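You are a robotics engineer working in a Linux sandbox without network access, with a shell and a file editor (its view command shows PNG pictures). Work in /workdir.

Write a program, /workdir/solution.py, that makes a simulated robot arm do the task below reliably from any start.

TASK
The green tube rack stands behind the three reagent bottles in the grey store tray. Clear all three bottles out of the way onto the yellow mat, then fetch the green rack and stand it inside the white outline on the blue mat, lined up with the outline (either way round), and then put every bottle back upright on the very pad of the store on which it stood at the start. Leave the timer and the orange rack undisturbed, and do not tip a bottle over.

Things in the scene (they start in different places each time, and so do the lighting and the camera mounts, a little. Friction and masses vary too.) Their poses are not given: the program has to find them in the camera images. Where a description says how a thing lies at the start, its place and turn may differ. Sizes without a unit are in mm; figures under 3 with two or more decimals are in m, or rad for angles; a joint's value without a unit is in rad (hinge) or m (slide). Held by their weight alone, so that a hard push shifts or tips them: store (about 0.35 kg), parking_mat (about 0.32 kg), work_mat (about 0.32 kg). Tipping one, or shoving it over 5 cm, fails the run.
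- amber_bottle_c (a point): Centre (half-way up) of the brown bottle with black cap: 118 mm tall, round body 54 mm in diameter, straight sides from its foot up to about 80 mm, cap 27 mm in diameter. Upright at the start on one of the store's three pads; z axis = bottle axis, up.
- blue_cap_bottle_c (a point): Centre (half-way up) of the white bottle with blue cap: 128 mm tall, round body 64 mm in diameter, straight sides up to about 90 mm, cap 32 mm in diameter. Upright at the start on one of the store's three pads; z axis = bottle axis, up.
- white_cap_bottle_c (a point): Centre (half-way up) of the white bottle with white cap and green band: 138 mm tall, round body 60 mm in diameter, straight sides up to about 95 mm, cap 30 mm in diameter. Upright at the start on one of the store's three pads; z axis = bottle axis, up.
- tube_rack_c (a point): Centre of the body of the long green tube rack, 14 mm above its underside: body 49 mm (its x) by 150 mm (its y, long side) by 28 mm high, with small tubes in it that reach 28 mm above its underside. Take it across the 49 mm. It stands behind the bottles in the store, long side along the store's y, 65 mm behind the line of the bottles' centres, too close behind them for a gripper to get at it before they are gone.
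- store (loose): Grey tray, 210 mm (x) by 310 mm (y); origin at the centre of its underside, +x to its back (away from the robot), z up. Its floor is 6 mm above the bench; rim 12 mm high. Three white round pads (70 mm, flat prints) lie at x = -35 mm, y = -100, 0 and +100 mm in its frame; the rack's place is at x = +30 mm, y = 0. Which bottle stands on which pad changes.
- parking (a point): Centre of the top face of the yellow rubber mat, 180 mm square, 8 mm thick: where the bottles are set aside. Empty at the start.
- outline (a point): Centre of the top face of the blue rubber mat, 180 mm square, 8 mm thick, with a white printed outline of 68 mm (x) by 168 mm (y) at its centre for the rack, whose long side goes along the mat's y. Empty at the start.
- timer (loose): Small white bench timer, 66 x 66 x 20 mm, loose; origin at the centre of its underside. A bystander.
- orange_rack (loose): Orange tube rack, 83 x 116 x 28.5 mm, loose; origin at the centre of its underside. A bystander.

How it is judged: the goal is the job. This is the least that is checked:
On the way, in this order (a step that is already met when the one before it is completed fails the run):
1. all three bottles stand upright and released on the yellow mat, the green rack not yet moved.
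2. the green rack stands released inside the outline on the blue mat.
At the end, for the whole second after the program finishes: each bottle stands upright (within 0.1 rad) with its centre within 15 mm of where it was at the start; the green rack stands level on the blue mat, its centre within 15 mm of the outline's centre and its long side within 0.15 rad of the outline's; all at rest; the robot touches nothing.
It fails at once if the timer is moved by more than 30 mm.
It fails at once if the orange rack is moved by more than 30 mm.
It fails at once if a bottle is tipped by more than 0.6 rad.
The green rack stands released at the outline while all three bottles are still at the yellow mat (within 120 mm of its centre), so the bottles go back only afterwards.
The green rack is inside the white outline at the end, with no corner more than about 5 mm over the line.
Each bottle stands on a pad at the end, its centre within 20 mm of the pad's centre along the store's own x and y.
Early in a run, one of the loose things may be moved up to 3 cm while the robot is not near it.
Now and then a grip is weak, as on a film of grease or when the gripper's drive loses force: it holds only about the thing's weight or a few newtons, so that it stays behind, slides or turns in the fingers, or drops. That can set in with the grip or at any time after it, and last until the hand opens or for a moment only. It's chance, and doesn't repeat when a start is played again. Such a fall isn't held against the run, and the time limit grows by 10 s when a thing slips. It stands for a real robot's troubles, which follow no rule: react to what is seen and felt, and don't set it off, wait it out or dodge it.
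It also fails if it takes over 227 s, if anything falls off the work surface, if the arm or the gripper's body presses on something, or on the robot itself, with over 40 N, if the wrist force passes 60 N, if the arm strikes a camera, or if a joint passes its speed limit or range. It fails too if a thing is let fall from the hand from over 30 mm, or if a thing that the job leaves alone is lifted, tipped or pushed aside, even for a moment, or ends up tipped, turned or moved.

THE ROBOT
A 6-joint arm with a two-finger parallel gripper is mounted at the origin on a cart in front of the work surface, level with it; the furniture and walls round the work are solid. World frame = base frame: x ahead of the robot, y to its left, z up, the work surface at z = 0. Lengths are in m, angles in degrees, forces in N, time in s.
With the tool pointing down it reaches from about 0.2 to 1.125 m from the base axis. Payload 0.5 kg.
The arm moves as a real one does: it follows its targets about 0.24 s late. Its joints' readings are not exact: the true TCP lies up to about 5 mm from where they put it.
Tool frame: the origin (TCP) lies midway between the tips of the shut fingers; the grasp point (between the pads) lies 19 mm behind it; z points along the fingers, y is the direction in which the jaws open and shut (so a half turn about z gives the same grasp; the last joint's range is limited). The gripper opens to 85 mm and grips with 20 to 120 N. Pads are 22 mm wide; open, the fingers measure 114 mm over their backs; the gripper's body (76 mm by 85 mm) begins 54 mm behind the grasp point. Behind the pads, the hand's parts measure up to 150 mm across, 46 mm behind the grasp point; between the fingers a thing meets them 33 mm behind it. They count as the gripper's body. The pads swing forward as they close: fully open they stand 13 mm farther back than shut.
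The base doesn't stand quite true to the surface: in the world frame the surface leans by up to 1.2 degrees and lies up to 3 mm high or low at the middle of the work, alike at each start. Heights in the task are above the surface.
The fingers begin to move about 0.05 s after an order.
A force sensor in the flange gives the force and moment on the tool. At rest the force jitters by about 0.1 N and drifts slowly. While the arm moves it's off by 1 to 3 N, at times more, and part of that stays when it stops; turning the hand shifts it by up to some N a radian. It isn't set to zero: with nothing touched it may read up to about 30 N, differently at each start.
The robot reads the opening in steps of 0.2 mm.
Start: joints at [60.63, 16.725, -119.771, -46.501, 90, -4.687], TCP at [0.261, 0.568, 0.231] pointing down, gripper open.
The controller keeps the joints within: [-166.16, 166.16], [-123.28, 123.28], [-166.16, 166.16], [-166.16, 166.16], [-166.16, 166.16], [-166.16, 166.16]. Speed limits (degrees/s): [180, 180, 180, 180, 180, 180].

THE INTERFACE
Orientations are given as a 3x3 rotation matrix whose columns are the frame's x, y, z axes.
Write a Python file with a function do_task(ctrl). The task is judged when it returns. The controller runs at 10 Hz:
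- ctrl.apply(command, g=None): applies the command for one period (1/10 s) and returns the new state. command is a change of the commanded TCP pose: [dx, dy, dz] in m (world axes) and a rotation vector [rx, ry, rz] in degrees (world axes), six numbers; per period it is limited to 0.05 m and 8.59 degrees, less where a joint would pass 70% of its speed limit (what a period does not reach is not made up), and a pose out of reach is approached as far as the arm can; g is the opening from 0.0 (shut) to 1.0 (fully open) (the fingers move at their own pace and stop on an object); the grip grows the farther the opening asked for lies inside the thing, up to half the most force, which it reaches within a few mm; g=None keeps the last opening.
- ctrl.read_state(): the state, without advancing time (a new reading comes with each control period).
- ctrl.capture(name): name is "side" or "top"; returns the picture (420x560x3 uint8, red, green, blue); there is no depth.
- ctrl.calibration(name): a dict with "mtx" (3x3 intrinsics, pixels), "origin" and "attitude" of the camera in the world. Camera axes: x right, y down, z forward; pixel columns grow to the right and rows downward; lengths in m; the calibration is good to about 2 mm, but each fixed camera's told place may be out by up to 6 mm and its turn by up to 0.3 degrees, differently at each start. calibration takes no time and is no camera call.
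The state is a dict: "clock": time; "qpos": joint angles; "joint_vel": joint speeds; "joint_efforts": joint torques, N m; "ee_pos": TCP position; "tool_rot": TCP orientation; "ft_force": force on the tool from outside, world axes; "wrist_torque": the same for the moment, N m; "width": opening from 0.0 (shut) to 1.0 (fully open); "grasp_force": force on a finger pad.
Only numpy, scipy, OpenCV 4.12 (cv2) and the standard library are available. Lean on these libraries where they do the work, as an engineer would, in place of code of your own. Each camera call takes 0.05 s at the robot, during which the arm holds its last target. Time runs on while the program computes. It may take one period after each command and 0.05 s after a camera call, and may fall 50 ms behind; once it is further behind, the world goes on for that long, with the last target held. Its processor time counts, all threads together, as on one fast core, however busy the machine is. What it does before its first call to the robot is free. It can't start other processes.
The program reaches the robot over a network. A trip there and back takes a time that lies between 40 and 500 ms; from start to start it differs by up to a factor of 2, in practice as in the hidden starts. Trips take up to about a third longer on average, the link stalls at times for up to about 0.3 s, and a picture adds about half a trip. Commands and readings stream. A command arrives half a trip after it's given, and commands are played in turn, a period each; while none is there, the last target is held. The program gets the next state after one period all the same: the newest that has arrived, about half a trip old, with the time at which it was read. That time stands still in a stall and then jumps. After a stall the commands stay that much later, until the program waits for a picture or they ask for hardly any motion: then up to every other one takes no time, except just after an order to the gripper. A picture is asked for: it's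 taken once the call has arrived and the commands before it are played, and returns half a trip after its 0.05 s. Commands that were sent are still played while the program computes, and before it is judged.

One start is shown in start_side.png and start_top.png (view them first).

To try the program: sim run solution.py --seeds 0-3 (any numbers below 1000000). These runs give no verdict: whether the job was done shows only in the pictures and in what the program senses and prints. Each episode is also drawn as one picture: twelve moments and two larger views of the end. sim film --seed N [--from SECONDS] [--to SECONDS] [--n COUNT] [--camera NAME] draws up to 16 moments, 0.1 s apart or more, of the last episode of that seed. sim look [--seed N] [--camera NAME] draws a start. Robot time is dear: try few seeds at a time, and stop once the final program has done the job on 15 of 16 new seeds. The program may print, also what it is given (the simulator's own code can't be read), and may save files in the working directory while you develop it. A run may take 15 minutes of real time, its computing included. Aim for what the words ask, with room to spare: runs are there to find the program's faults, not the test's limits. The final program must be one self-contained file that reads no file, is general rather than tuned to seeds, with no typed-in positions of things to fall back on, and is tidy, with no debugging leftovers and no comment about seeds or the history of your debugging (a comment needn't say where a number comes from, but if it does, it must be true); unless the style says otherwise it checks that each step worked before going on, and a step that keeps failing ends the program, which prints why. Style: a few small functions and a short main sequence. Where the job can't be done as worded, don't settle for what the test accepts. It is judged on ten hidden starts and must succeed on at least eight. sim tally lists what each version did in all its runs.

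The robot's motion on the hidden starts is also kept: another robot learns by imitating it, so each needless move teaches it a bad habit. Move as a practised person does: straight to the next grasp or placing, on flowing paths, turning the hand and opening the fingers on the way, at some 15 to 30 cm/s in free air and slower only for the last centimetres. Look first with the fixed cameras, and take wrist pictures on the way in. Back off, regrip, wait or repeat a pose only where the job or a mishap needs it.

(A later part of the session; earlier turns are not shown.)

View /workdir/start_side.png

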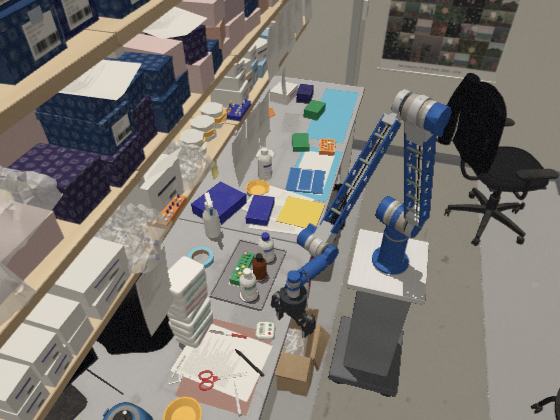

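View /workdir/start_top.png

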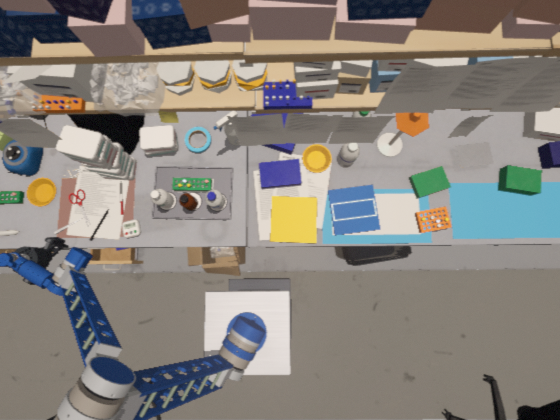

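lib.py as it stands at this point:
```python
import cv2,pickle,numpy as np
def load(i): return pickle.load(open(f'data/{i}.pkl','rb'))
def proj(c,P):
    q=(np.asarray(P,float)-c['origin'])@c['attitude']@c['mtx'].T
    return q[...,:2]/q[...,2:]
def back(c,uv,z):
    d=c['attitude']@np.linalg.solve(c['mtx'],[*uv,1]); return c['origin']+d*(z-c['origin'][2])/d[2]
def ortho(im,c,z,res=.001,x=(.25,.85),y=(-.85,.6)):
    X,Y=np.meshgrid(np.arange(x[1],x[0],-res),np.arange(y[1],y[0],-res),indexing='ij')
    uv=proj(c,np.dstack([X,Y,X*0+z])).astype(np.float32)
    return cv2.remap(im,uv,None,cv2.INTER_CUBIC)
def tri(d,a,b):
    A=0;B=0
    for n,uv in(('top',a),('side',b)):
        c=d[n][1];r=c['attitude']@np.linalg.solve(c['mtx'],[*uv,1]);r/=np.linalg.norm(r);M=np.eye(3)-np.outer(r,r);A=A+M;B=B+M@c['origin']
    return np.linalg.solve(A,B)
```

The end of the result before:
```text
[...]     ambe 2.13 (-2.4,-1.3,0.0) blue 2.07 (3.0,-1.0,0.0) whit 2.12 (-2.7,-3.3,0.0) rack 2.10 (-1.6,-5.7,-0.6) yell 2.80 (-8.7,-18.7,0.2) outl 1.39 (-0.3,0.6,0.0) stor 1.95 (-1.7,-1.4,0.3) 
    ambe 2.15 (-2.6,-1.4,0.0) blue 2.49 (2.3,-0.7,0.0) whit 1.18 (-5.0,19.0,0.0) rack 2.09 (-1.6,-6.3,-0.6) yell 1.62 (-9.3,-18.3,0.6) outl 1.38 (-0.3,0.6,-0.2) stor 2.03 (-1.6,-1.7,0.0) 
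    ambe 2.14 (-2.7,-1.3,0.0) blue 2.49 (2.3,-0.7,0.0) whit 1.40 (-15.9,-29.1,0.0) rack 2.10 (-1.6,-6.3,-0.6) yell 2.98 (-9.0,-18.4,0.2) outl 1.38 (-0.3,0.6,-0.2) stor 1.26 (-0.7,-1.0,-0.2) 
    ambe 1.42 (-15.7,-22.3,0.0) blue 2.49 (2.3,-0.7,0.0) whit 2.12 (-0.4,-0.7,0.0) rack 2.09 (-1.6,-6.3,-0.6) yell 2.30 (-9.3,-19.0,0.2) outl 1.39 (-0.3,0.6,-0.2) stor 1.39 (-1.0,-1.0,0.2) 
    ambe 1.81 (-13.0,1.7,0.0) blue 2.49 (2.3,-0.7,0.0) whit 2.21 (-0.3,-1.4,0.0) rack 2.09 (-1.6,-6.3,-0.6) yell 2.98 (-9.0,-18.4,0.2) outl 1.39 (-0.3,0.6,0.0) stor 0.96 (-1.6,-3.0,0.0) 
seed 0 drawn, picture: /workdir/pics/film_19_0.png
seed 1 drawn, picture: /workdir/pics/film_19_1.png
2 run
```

View /workdir/pics/film_19_1.png

```bash
cd /workdir; python3 -c "
from lib import *
np.set_printoptions(precision=1,suppress=True,linewidth=200,threshold=99999)
L,I=load('r0')
print(L[:125,:14])
cv2.imwrite('t.png',np.hstack([np.vstack([ortho(im,c,0,.0014,(.31,.62),(-.62,.45)) for n,k,im,c in load(r)[1][2:11]]) for r in('r0','r1')])[...,::-1])"
```

View /workdir/t.png

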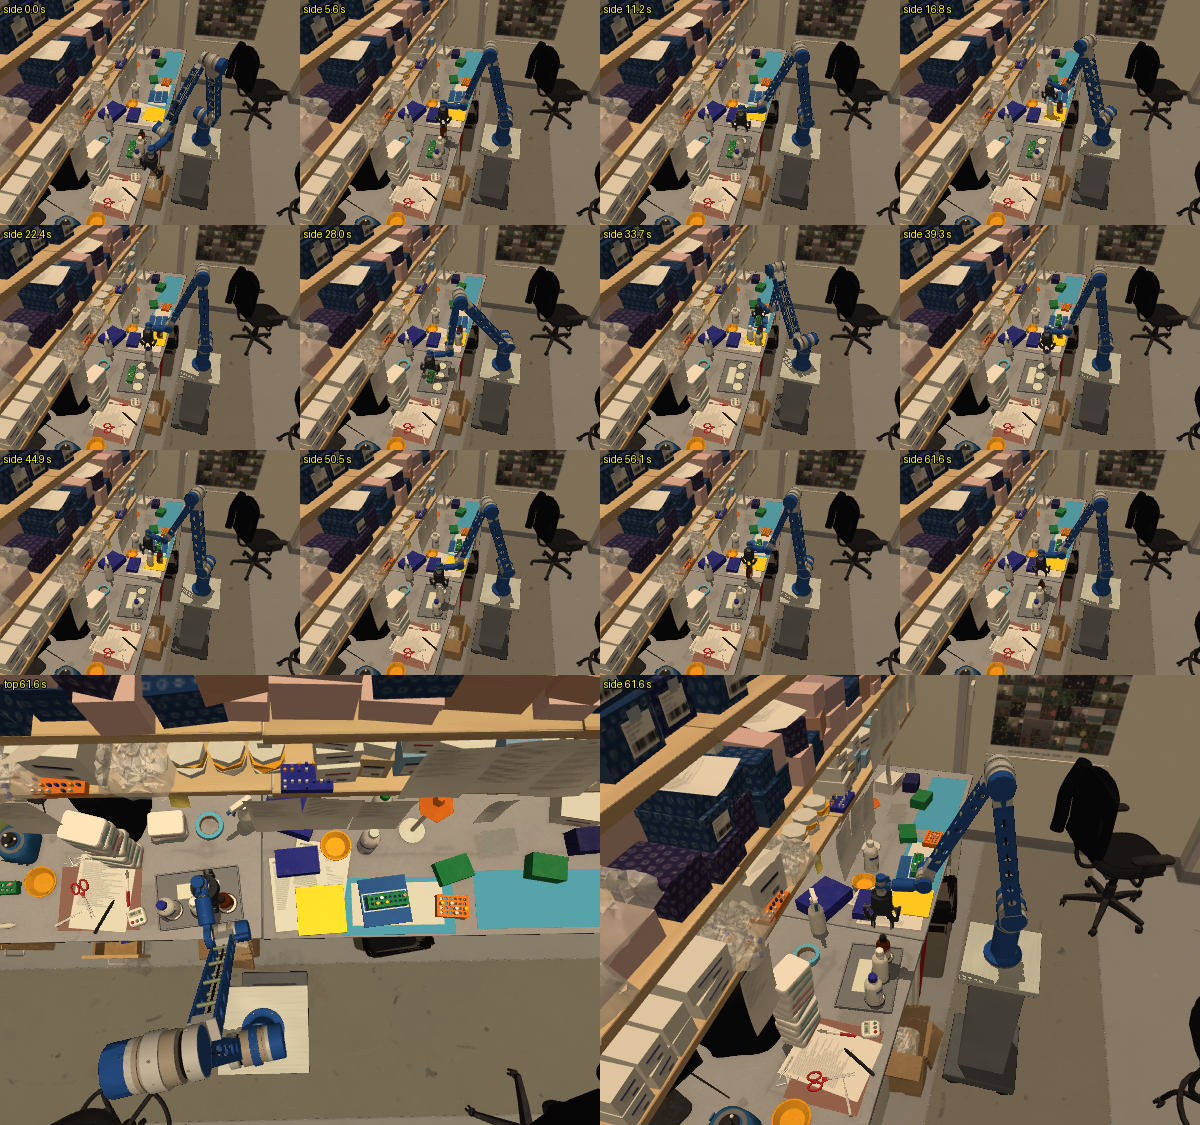

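```text
[[   0.8    0.     0.     2.6  261.   567.8  230.8    2.6    4.5   -8.7   85.1    0.    66.    -4.7]
 [   1.     0.     0.     5.2  261.   567.8  230.8    2.6    4.7   -8.5   85.1    0.    66.    -4.7]
 [   1.1    1.7   -4.4    4.5  261.   567.8  230.8    2.5    4.6   -8.6   79.5    0.    66.    -4.7]
 [   1.1    3.5   -9.1    3.6  261.   567.9  230.8    2.6    4.4   -8.9   70.5    0.    66.    -4.7]
 [   1.3    5.3  -13.8    2.6  261.   567.9  231.6    2.7    4.6   -8.4   66.1    0.    66.    -4.7]
 [   1.4    7.1  -18.5   -1.   260.7  567.4  234.1    2.5    5.2   -9.4   66.1    0.    66.    -4.7]
 [   1.4    8.9  -23.3   -4.5  261.6  565.4  239.5    2.3    4.7   -9.    66.1    0.    66.    -5.2]
 [   1.6    9.   -23.6   -4.8  265.8  560.9  246.7    2.3    6.6   -8.1   66.1    0.    66.    -6. ]
 [   1.7    9.   -23.6   -4.8  272.   543.6  249.5    1.7    6.    -8.3   66.1    0.    66.    -7.8]
 [   1.8    9.   -23.6   -4.8  276.8  528.3  248.1    2.1    7.    -9.7   66.1    0.    66.    -9.4]
 [   1.9    9.   -23.6   -4.8  283.9  510.5  246.2    2.8    5.7   -8.4   66.1    0.    66.   -11.5]
 [   2.     9.   -23.6   -4.8  292.5  488.7  242.7    2.3    4.7   -8.3   66.1    0.    66.   -14.3]
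 [   2.1    9.   -23.6   -4.8  301.8  464.9  238.2    1.7    5.3   -8.4   66.1    0.    66.   -17.3]
 [   2.1    9.   -23.6   -4.8  307.7  449.7  235.2    1.2    6.7   -9.1   66.1    0.    66.   -19.4]
 [   2.2    9.   -23.6   -4.8  316.7  426.5  230.5    2.4    5.4   -7.2   66.1    0.    66.   -22.5]
 [   2.4    9.   -23.6   -4.8  326.6  400.3  225.2    0.9    5.6   -9.3   66.1    0.    66.   -26.2]
 [   2.5    9.   -23.6   -4.8  335.2  378.1  220.7    1.9    6.1   -8.3   66.1    0.    66.   -29.5]
 [   2.5    9.   -23.6   -4.8  341.   362.9  217.6   -1.4    5.2   -7.8   66.1    0.    66.   -31.8]
 [   2.6    9.   -23.6   -4.8  351.4  335.9  212.1    2.2    5.5   -8.5   66.1    0.    66.   -35.9]
 [   2.8    9.   -23.6   -4.8  362.6  306.6  206.1    2.6    6.4  -10.5   66.1    0.    66.   -40.6]
 [   2.8    9.   -23.6   -4.8  367.8  292.9  203.4    2.     6.6   -8.5   66.1    0.    66.   -42.8]
 [   3.     9.   -23.6   -4.8  381.4  257.6  196.8    1.3    4.3   -8.    66.1    0.    66.   -48.7]
 [   3.     7.8  -20.5   -6.8  387.5  241.9  194.7    1.6    4.1   -7.5   66.1    0.    66.   -51.4]
 [   3.2    6.   -15.8   -7.2  399.1  212.6  191.3    0.6    5.3   -9.2   66.1    0.    66.   -56.4]
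 [   3.3    4.2  -11.    -7.5  406.7  192.9  187.9    2.1    6.    -8.1   66.1    0.    66.   -59.8]
 [   3.4    2.4   -6.3   -7.8  417.2  165.8  182.3    0.4    4.5   -9.    66.1    0.    66.   -64.5]
 [   3.5    0.6   -1.6   -8.1  424.7  146.   177.1    0.6    5.7   -8.3   66.1    0.    66.   -67.8]
 [   3.6    0.     0.    -5.1  432.2  125.8  170.1    1.3    4.6   -8.7   66.1    0.    66.   -71.2]
 [   3.7    0.     0.    -3.8  437.2  112.2  163.7    0.4    5.1   -8.6   66.1    0.    66.   -73.5]
 [   3.7    0.     0.    -2.5  440.3  103.8  158.1    0.4    4.6   -8.5   66.1    0.    66.   -74.8]
 [   3.9    0.     0.    -1.2  443.    94.5  145.7    1.8    4.8   -8.6   66.1    0.    66.   -76.4]
 [   4.     0.     0.     0.   443.2   92.   138.6    0.5    5.1   -9.    66.1    0.    -1.   -76.8]
 [   4.1    0.     0.     0.   443.1   90.3  131.     1.1    4.6   -8.4   66.1    0.    22.   -77.1]
 [   4.7    0.     0.     0.   443.5   89.3  122.7   -0.4    5.1   -5.8   27.6   58.9   -1.   -77.3]
 [   4.8    0.     0.     1.3  443.5   89.3  122.7   -0.1    5.1   -6.1   27.6   58.9   -1.   -77.3]
 [   4.8    0.     0.     2.6  443.5   89.3  122.7    0.     5.    -6.3   27.6   58.9   -1.   -77.3]
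 [   5.     0.     0.     3.9  443.5   89.3  122.7    0.2    5.    -6.    27.6   58.9   -1.   -77.3]
 [   5.1    0.     0.     5.2  443.5   89.3  122.7    0.1    5.4   -6.2   27.6   58.9   -1.   -77.3]
 [   5.2   -0.3   -4.4    5.4  443.4   89.3  122.6   -0.5    4.8   -0.9   27.6   59.4   -1.   -77.3]
 [   5.3   -0.7   -9.5    4.2  442.4   89.   122.6    2.4    4.8   -3.7   27.6   59.2   -1.   -77.4]
 [   5.3   -1.1  -14.7    2.9  440.2   88.7  122.9    1.8    5.8   -8.1   27.6   59.1   -1.   -77.4]
 [   5.5   -1.5  -19.9    1.7  438.1   87.3  127.9    0.8    4.9  -10.4   27.6   59.2   -1.   -77.5]
 [   5.6   -1.9  -25.     0.4  439.5   84.1  133.9    0.3    5.6  -10.2   27.6   59.2   -1.   -78.1]
 [   5.7   -2.   -25.9    0.2  440.7   77.1  139.9    1.5    6.2   -9.5   27.6   59.2   -1.   -79.1]
 [   5.8   -2.   -25.9    0.2  441.9   65.5  144.8    1.2    4.6   -9.7   27.6   59.2   -1.   -80.8]
 [   5.9   -2.   -25.9    0.2  444.    47.4  149.1    1.3    4.2   -9.    27.6   59.2   -1.   -83.5]
 [   6.    -2.   -25.9    0.2  443.6   26.2  151.     2.4    7.1   -9.9   27.6   59.2   -1.   -86.6]
 [   6.1   -2.   -25.9    0.2  442.2    6.5  151.6    0.6    6.9  -10.    27.6   59.2   -1.   -89.5]
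 [   6.2   -2.   -25.9    0.2  440.3  -20.4  152.1    0.2    5.2   -9.1   27.6   59.2   -1.   -93.5]
 [   6.3   -2.   -25.9    0.2  438.3  -43.7  152.3   -0.6    5.1  -10.    27.6   59.2   -1.   -96.9]
 [   6.4   -2.   -25.9    0.2  435.5  -63.8  152.1    0.6    4.7  -10.4   27.6   59.2   -1.   -99.8]
 [   6.5   -2.   -25.9    0.2  430.5  -91.3  151.9   -0.6    5.9  -10.2   27.6   59.2   -1.  -104. ]
 [   6.6   -2.   -25.9    0.2  428.5 -116.1  153.7   -0.6    5.   -10.5   27.6   59.2   -1.  -107.5]
 [   6.7   -2.   -25.9    0.2  426.9 -143.7  155.6    2.8    5.    -9.6   27.6   59.2   -1.  -111.4]
 [   6.8   -2.   -25.9    0.2  424.8 -171.5  156.3    0.2    4.7  -10.9   27.6   59.2   -1.  -115.1]
 [   6.9   -2.   -25.9    0.2  423.2 -192.9  156.6    1.2    5.    -8.8   27.6   59.2   -1.  -117.9]
 [   7.    -2.   -25.9    0.2  421.  -220.8  157.     0.6    5.5  -10.    27.6   59.2   -1.  -121.4]
 [   7.1   -2.   -25.9    0.2  418.8 -248.8  157.4   -0.7    6.3   -9.5   27.6   59.2   -1.  -124.8]
 [   7.2   -2.   -25.9    0.2  416.9 -272.4  157.7   -0.4    6.4   -9.6   27.6   59.2   -1.  -127.5]
 [   7.3   -1.6  -21.    -0.5  414.9 -298.3  158.1    0.6    5.1  -11.    27.6   59.2   -1.  -130.3]
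 [   7.4   -1.2  -15.8   -1.2  413.  -322.   158.4    1.2    5.6  -10.5   27.6   59.2   -1.  -132.8]
 [   7.5   -0.8  -10.7   -2.   410.6 -352.1  158.8   -0.3    6.4   -8.8   27.6   59.2   -1.  -135.8]
 [   7.6   -0.4   -5.5   -2.7  408.8 -375.3  159.2    1.6    5.2  -11.5   27.6   59.2   -1.  -138. ]
 [   7.6   -0.    -0.3   -3.5  407.6 -389.1  159.2   -0.2    4.5  -10.9   27.6   59.2   -1.  -139.3]
 [   7.8    0.     0.    -3.5  405.6 -411.6  158.8   -1.1    5.1   -9.7   27.6   59.2   -1.  -141.2]
 [   7.9    0.     0.    -3.5  403.9 -431.2  155.8    0.3    5.9   -9.7   27.6   59.2   -1.  -142.9]
 [   8.     0.     0.    -3.1  403.  -441.2  151.7   -0.8    4.3  -10.4   27.6   59.2   -1.  -143.7]
 [   8.1    0.     0.    -2.5  402.  -446.   147.     0.4    6.   -10.5   27.6   59.2   -1.  -144.2]
 [   8.2    0.     0.    -1.9  401.6 -448.5  142.    -0.1    5.4   -9.7   27.6   59.2   -1.  -144.5]
 [   8.3    0.     0.    -1.4  401.9 -449.8  138.6    0.1    5.1  -10.2   27.6   59.2   -1.  -144.6]
 [   8.4    0.     0.    -0.8  402.2 -450.6  136.3   -0.3    4.4  -10.5   27.6   59.2   -1.  -144.6]
 [   8.5    0.     0.    -0.7  402.7 -451.6  133.5    0.2    5.1  -10.    27.6   59.2   -1.  -144.6]
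 [   8.6    0.     0.    -0.7  403.  -452.2  131.8   -0.     5.5  -10.6   27.6   59.2   -1.  -144.7]
 [   8.7    0.     0.    -0.7  403.3 -452.7  130.3   -0.3    4.8  -10.6   27.6   59.2   -1.  -144.7]
 [   8.8    0.     0.    -0.7  403.5 -453.1  129.3    0.6    5.3  -10.4   27.6   59.2   -1.  -144.7]
 [   8.9    0.     0.    -0.7  403.5 -453.2  128.4   -0.4    5.4  -10.    27.6   59.2   -1.  -144.7]
 [   9.     0.     0.    -0.7  403.5 -453.6  128.2   -1.8    4.4   -4.2   27.6   59.8   -1.  -144.7]
 [   9.1    0.     0.     6.1  403.5 -453.9  128.2   -2.6    4.3   -1.1   27.6   60.1   -1.  -144.7]
 [   9.2    0.     0.     0.   403.6 -454.3  128.1   -3.2    5.     1.    27.6   60.3   60.  -144.7]
 [   9.8    0.     0.     0.   401.4 -451.2  125.     0.     4.5   -8.4   60.1    0.    -1.  -144.7]
 [   9.9    0.     0.     2.6  401.3 -451.1  125.    -0.3    3.9   -8.5   60.1    0.    68.  -144.7]
 [  10.     0.     0.     5.2  401.4 -451.2  126.2   -0.6    4.5   -8.7   60.1    0.    68.  -144.7]
 [  10.1    0.3    3.2    7.   401.5 -451.4  127.3   -0.4    5.2   -8.2   62.4    0.    68.  -144.7]
 [  10.2    0.8    8.3    7.   401.4 -451.3  128.3   -0.1    5.    -9.    67.9    0.    68.  -144.7]
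 [  10.3    1.3   13.5    6.9  401.2 -450.9  129.8    0.2    4.5   -9.    67.9    0.    68.  -144.7]
 [  10.4    1.8   18.7    4.3  400.5 -450.   133.8   -0.3    5.5   -8.9   67.9    0.    68.  -144.7]
 [  10.5    2.3   23.8    1.6  400.3 -448.8  139.2   -0.2    4.1   -9.3   67.9    0.    68.  -144.5]
 [  10.6    2.4   25.8   -0.3  402.7 -443.7  148.4    0.4    3.    -8.6   67.9    0.    68.  -143.9]
 [  10.7    2.4   25.8   -0.4  404.  -434.5  153.6    1.2    3.9   -7.3   67.9    0.    68.  -143.1]
 [  10.8    2.4   25.8   -0.5  405.1 -424.2  157.    -1.4    3.    -7.    67.9    0.    68.  -142.3]
 [  10.9    2.4   25.8   -0.6  407.4 -397.2  160.6    1.1    3.4   -8.3   67.9    0.    68.  -140.1]
 [  11.     2.4   25.8   -0.6  410.1 -370.   161.9    0.1    4.    -8.5   67.9    0.    68.  -137.7]
 [  11.1    2.4   25.8   -0.6  412.4 -347.4  162.2    0.1    2.8   -9.3   67.9    0.    68.  -135.5]
 [  11.2    2.4   25.8   -0.6  414.3 -328.5  162.1   -1.9    5.2   -9.    67.9    0.    68.  -133.7]
 [  11.3    2.4   25.8   -0.6  416.5 -305.2  161.8   -0.7    4.7   -7.7   67.9    0.    68.  -131.3]
 [  11.4    2.4   25.8   -0.6  419.6 -273.1  161.2    0.2    4.5   -8.9   67.9    0.    68.  -127.8]
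 [  11.5    2.4   25.8   -0.6  421.4 -252.7  160.7    0.6    4.6  -11.5   67.9    0.    68.  -125.5]
 [  11.6    2.4   25.8   -0.6  424.1 -224.4  160.1   -0.6    5.4   -7.8   67.9    0.    68.  -122.2]
 [  11.7    2.4   25.8   -0.6  426.8 -195.2  159.4    0.2    4.    -7.9   67.9    0.    68.  -118.6]
 [  11.8    2.4   25.8   -0.6  428.6 -176.2  159.     1.3    3.2   -8.2   67.9    0.    68.  -116.1]
 [  11.9    2.4   25.8   -0.6  431.4 -146.5  158.3    1.5    3.8   -8.8   67.9    0.    68.  -112.2]
 [  12.     2.4   25.8   -0.6  433.4 -125.1  157.8    1.2    4.1   -8.2   67.9    0.    68.  -109.3]
 [  12.1    2.4   25.8   -0.6  436.2  -95.2  157.1    0.4    4.6   -9.5   67.9    0.    68.  -105.1]
 [  12.2    2.4   25.8   -0.6  438.8  -67.4  156.5    0.5    3.4   -7.6   67.9    0.    68.  -101.2]
 [  12.3    2.4   25.8   -0.6  440.6  -48.2  156.1    0.7    5.1   -9.2   67.9    0.    68.   -98.4]
 [  12.4    2.4   25.8   -0.6  443.1  -20.4  156.4   -0.6    5.9  -10.    67.9    0.    68.   -94.4]
 [  12.5    2.4   25.1   -1.3  443.5    9.8  156.5   -0.     7.1   -9.4   67.9    0.    68.   -90.1]
 [  12.6    1.9   19.9   -3.8  444.4   33.2  156.4    1.1    6.3   -7.6   67.9    0.    68.   -86.7]
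 [  12.7    1.4   14.7   -4.9  446.4   52.3  156.4   -0.2    4.2   -8.9   67.9    0.    68.   -83.9]
 [  12.8    0.9    9.6   -6.1  449.8   79.9  156.4   -0.6    5.1   -8.    67.9    0.    68.   -80. ]
 [  12.9    0.4    4.4   -7.3  452.8  110.6  155.2    0.8    4.7   -9.1   67.9    0.    68.   -75.8]
 [  13.     0.     0.    -7.   454.3  132.2  152.5    1.6    3.7   -8.1   67.9    0.    68.   -72.9]
 [  13.1    0.     0.    -4.5  454.7  144.4  149.8    1.9    5.7   -8.5   67.9    0.    68.   -71.3]
 [  13.2    0.     0.    -3.2  456.4  162.3  143.9    0.4    5.2   -7.5   67.9    0.    68.   -69.1]
 [  13.3    0.     0.    -1.9  458.6  171.4  137.3    1.6    4.9   -9.    67.9    0.    68.   -68. ]
 [  13.4    0.     0.    -0.6  460.1  176.4  129.1    0.9    5.7   -8.5   67.9    0.    68.   -67.3]
 [  13.5    0.     0.     0.   460.9  178.5  122.5    0.6    6.    -8.3   67.9    0.    -1.   -67. ]
 [  13.6    0.     0.     0.   461.8  179.5  117.9    1.     5.2   -8.5   67.9    0.    24.   -66.9]
 [  14.2    0.     0.     0.   463.7  181.2  112.8   -0.4    5.5   -4.8   29.7   59.    -1.   -66.8]
 [  14.3    0.     0.     1.3  463.7  181.2  112.8   -0.5    5.3   -4.9   29.7   59.    -1.   -66.8]
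 [  14.4    0.     0.     2.6  463.6  181.1  112.8    0.1    4.7   -4.9   29.7   59.    -1.   -66.8]
 [  14.5    0.     0.     3.9  463.5  181.1  112.8   -0.1    5.1   -2.6   29.7   59.1   -1.   -66.8]
 [  14.6    0.     0.     5.2  463.5  181.1  112.8    0.     4.7   -2.8   29.7   59.1   -1.   -66.8]
 [  14.7    0.     0.     9.8  463.5  181.1  112.8    0.3    5.    -2.4   29.7   59.1   -1.   -66.8]
 [  14.8    0.2   -5.     8.7  463.   180.8  112.7    3.2    5.3   -1.9   29.7   59.1   -1.   -66.8]]
```

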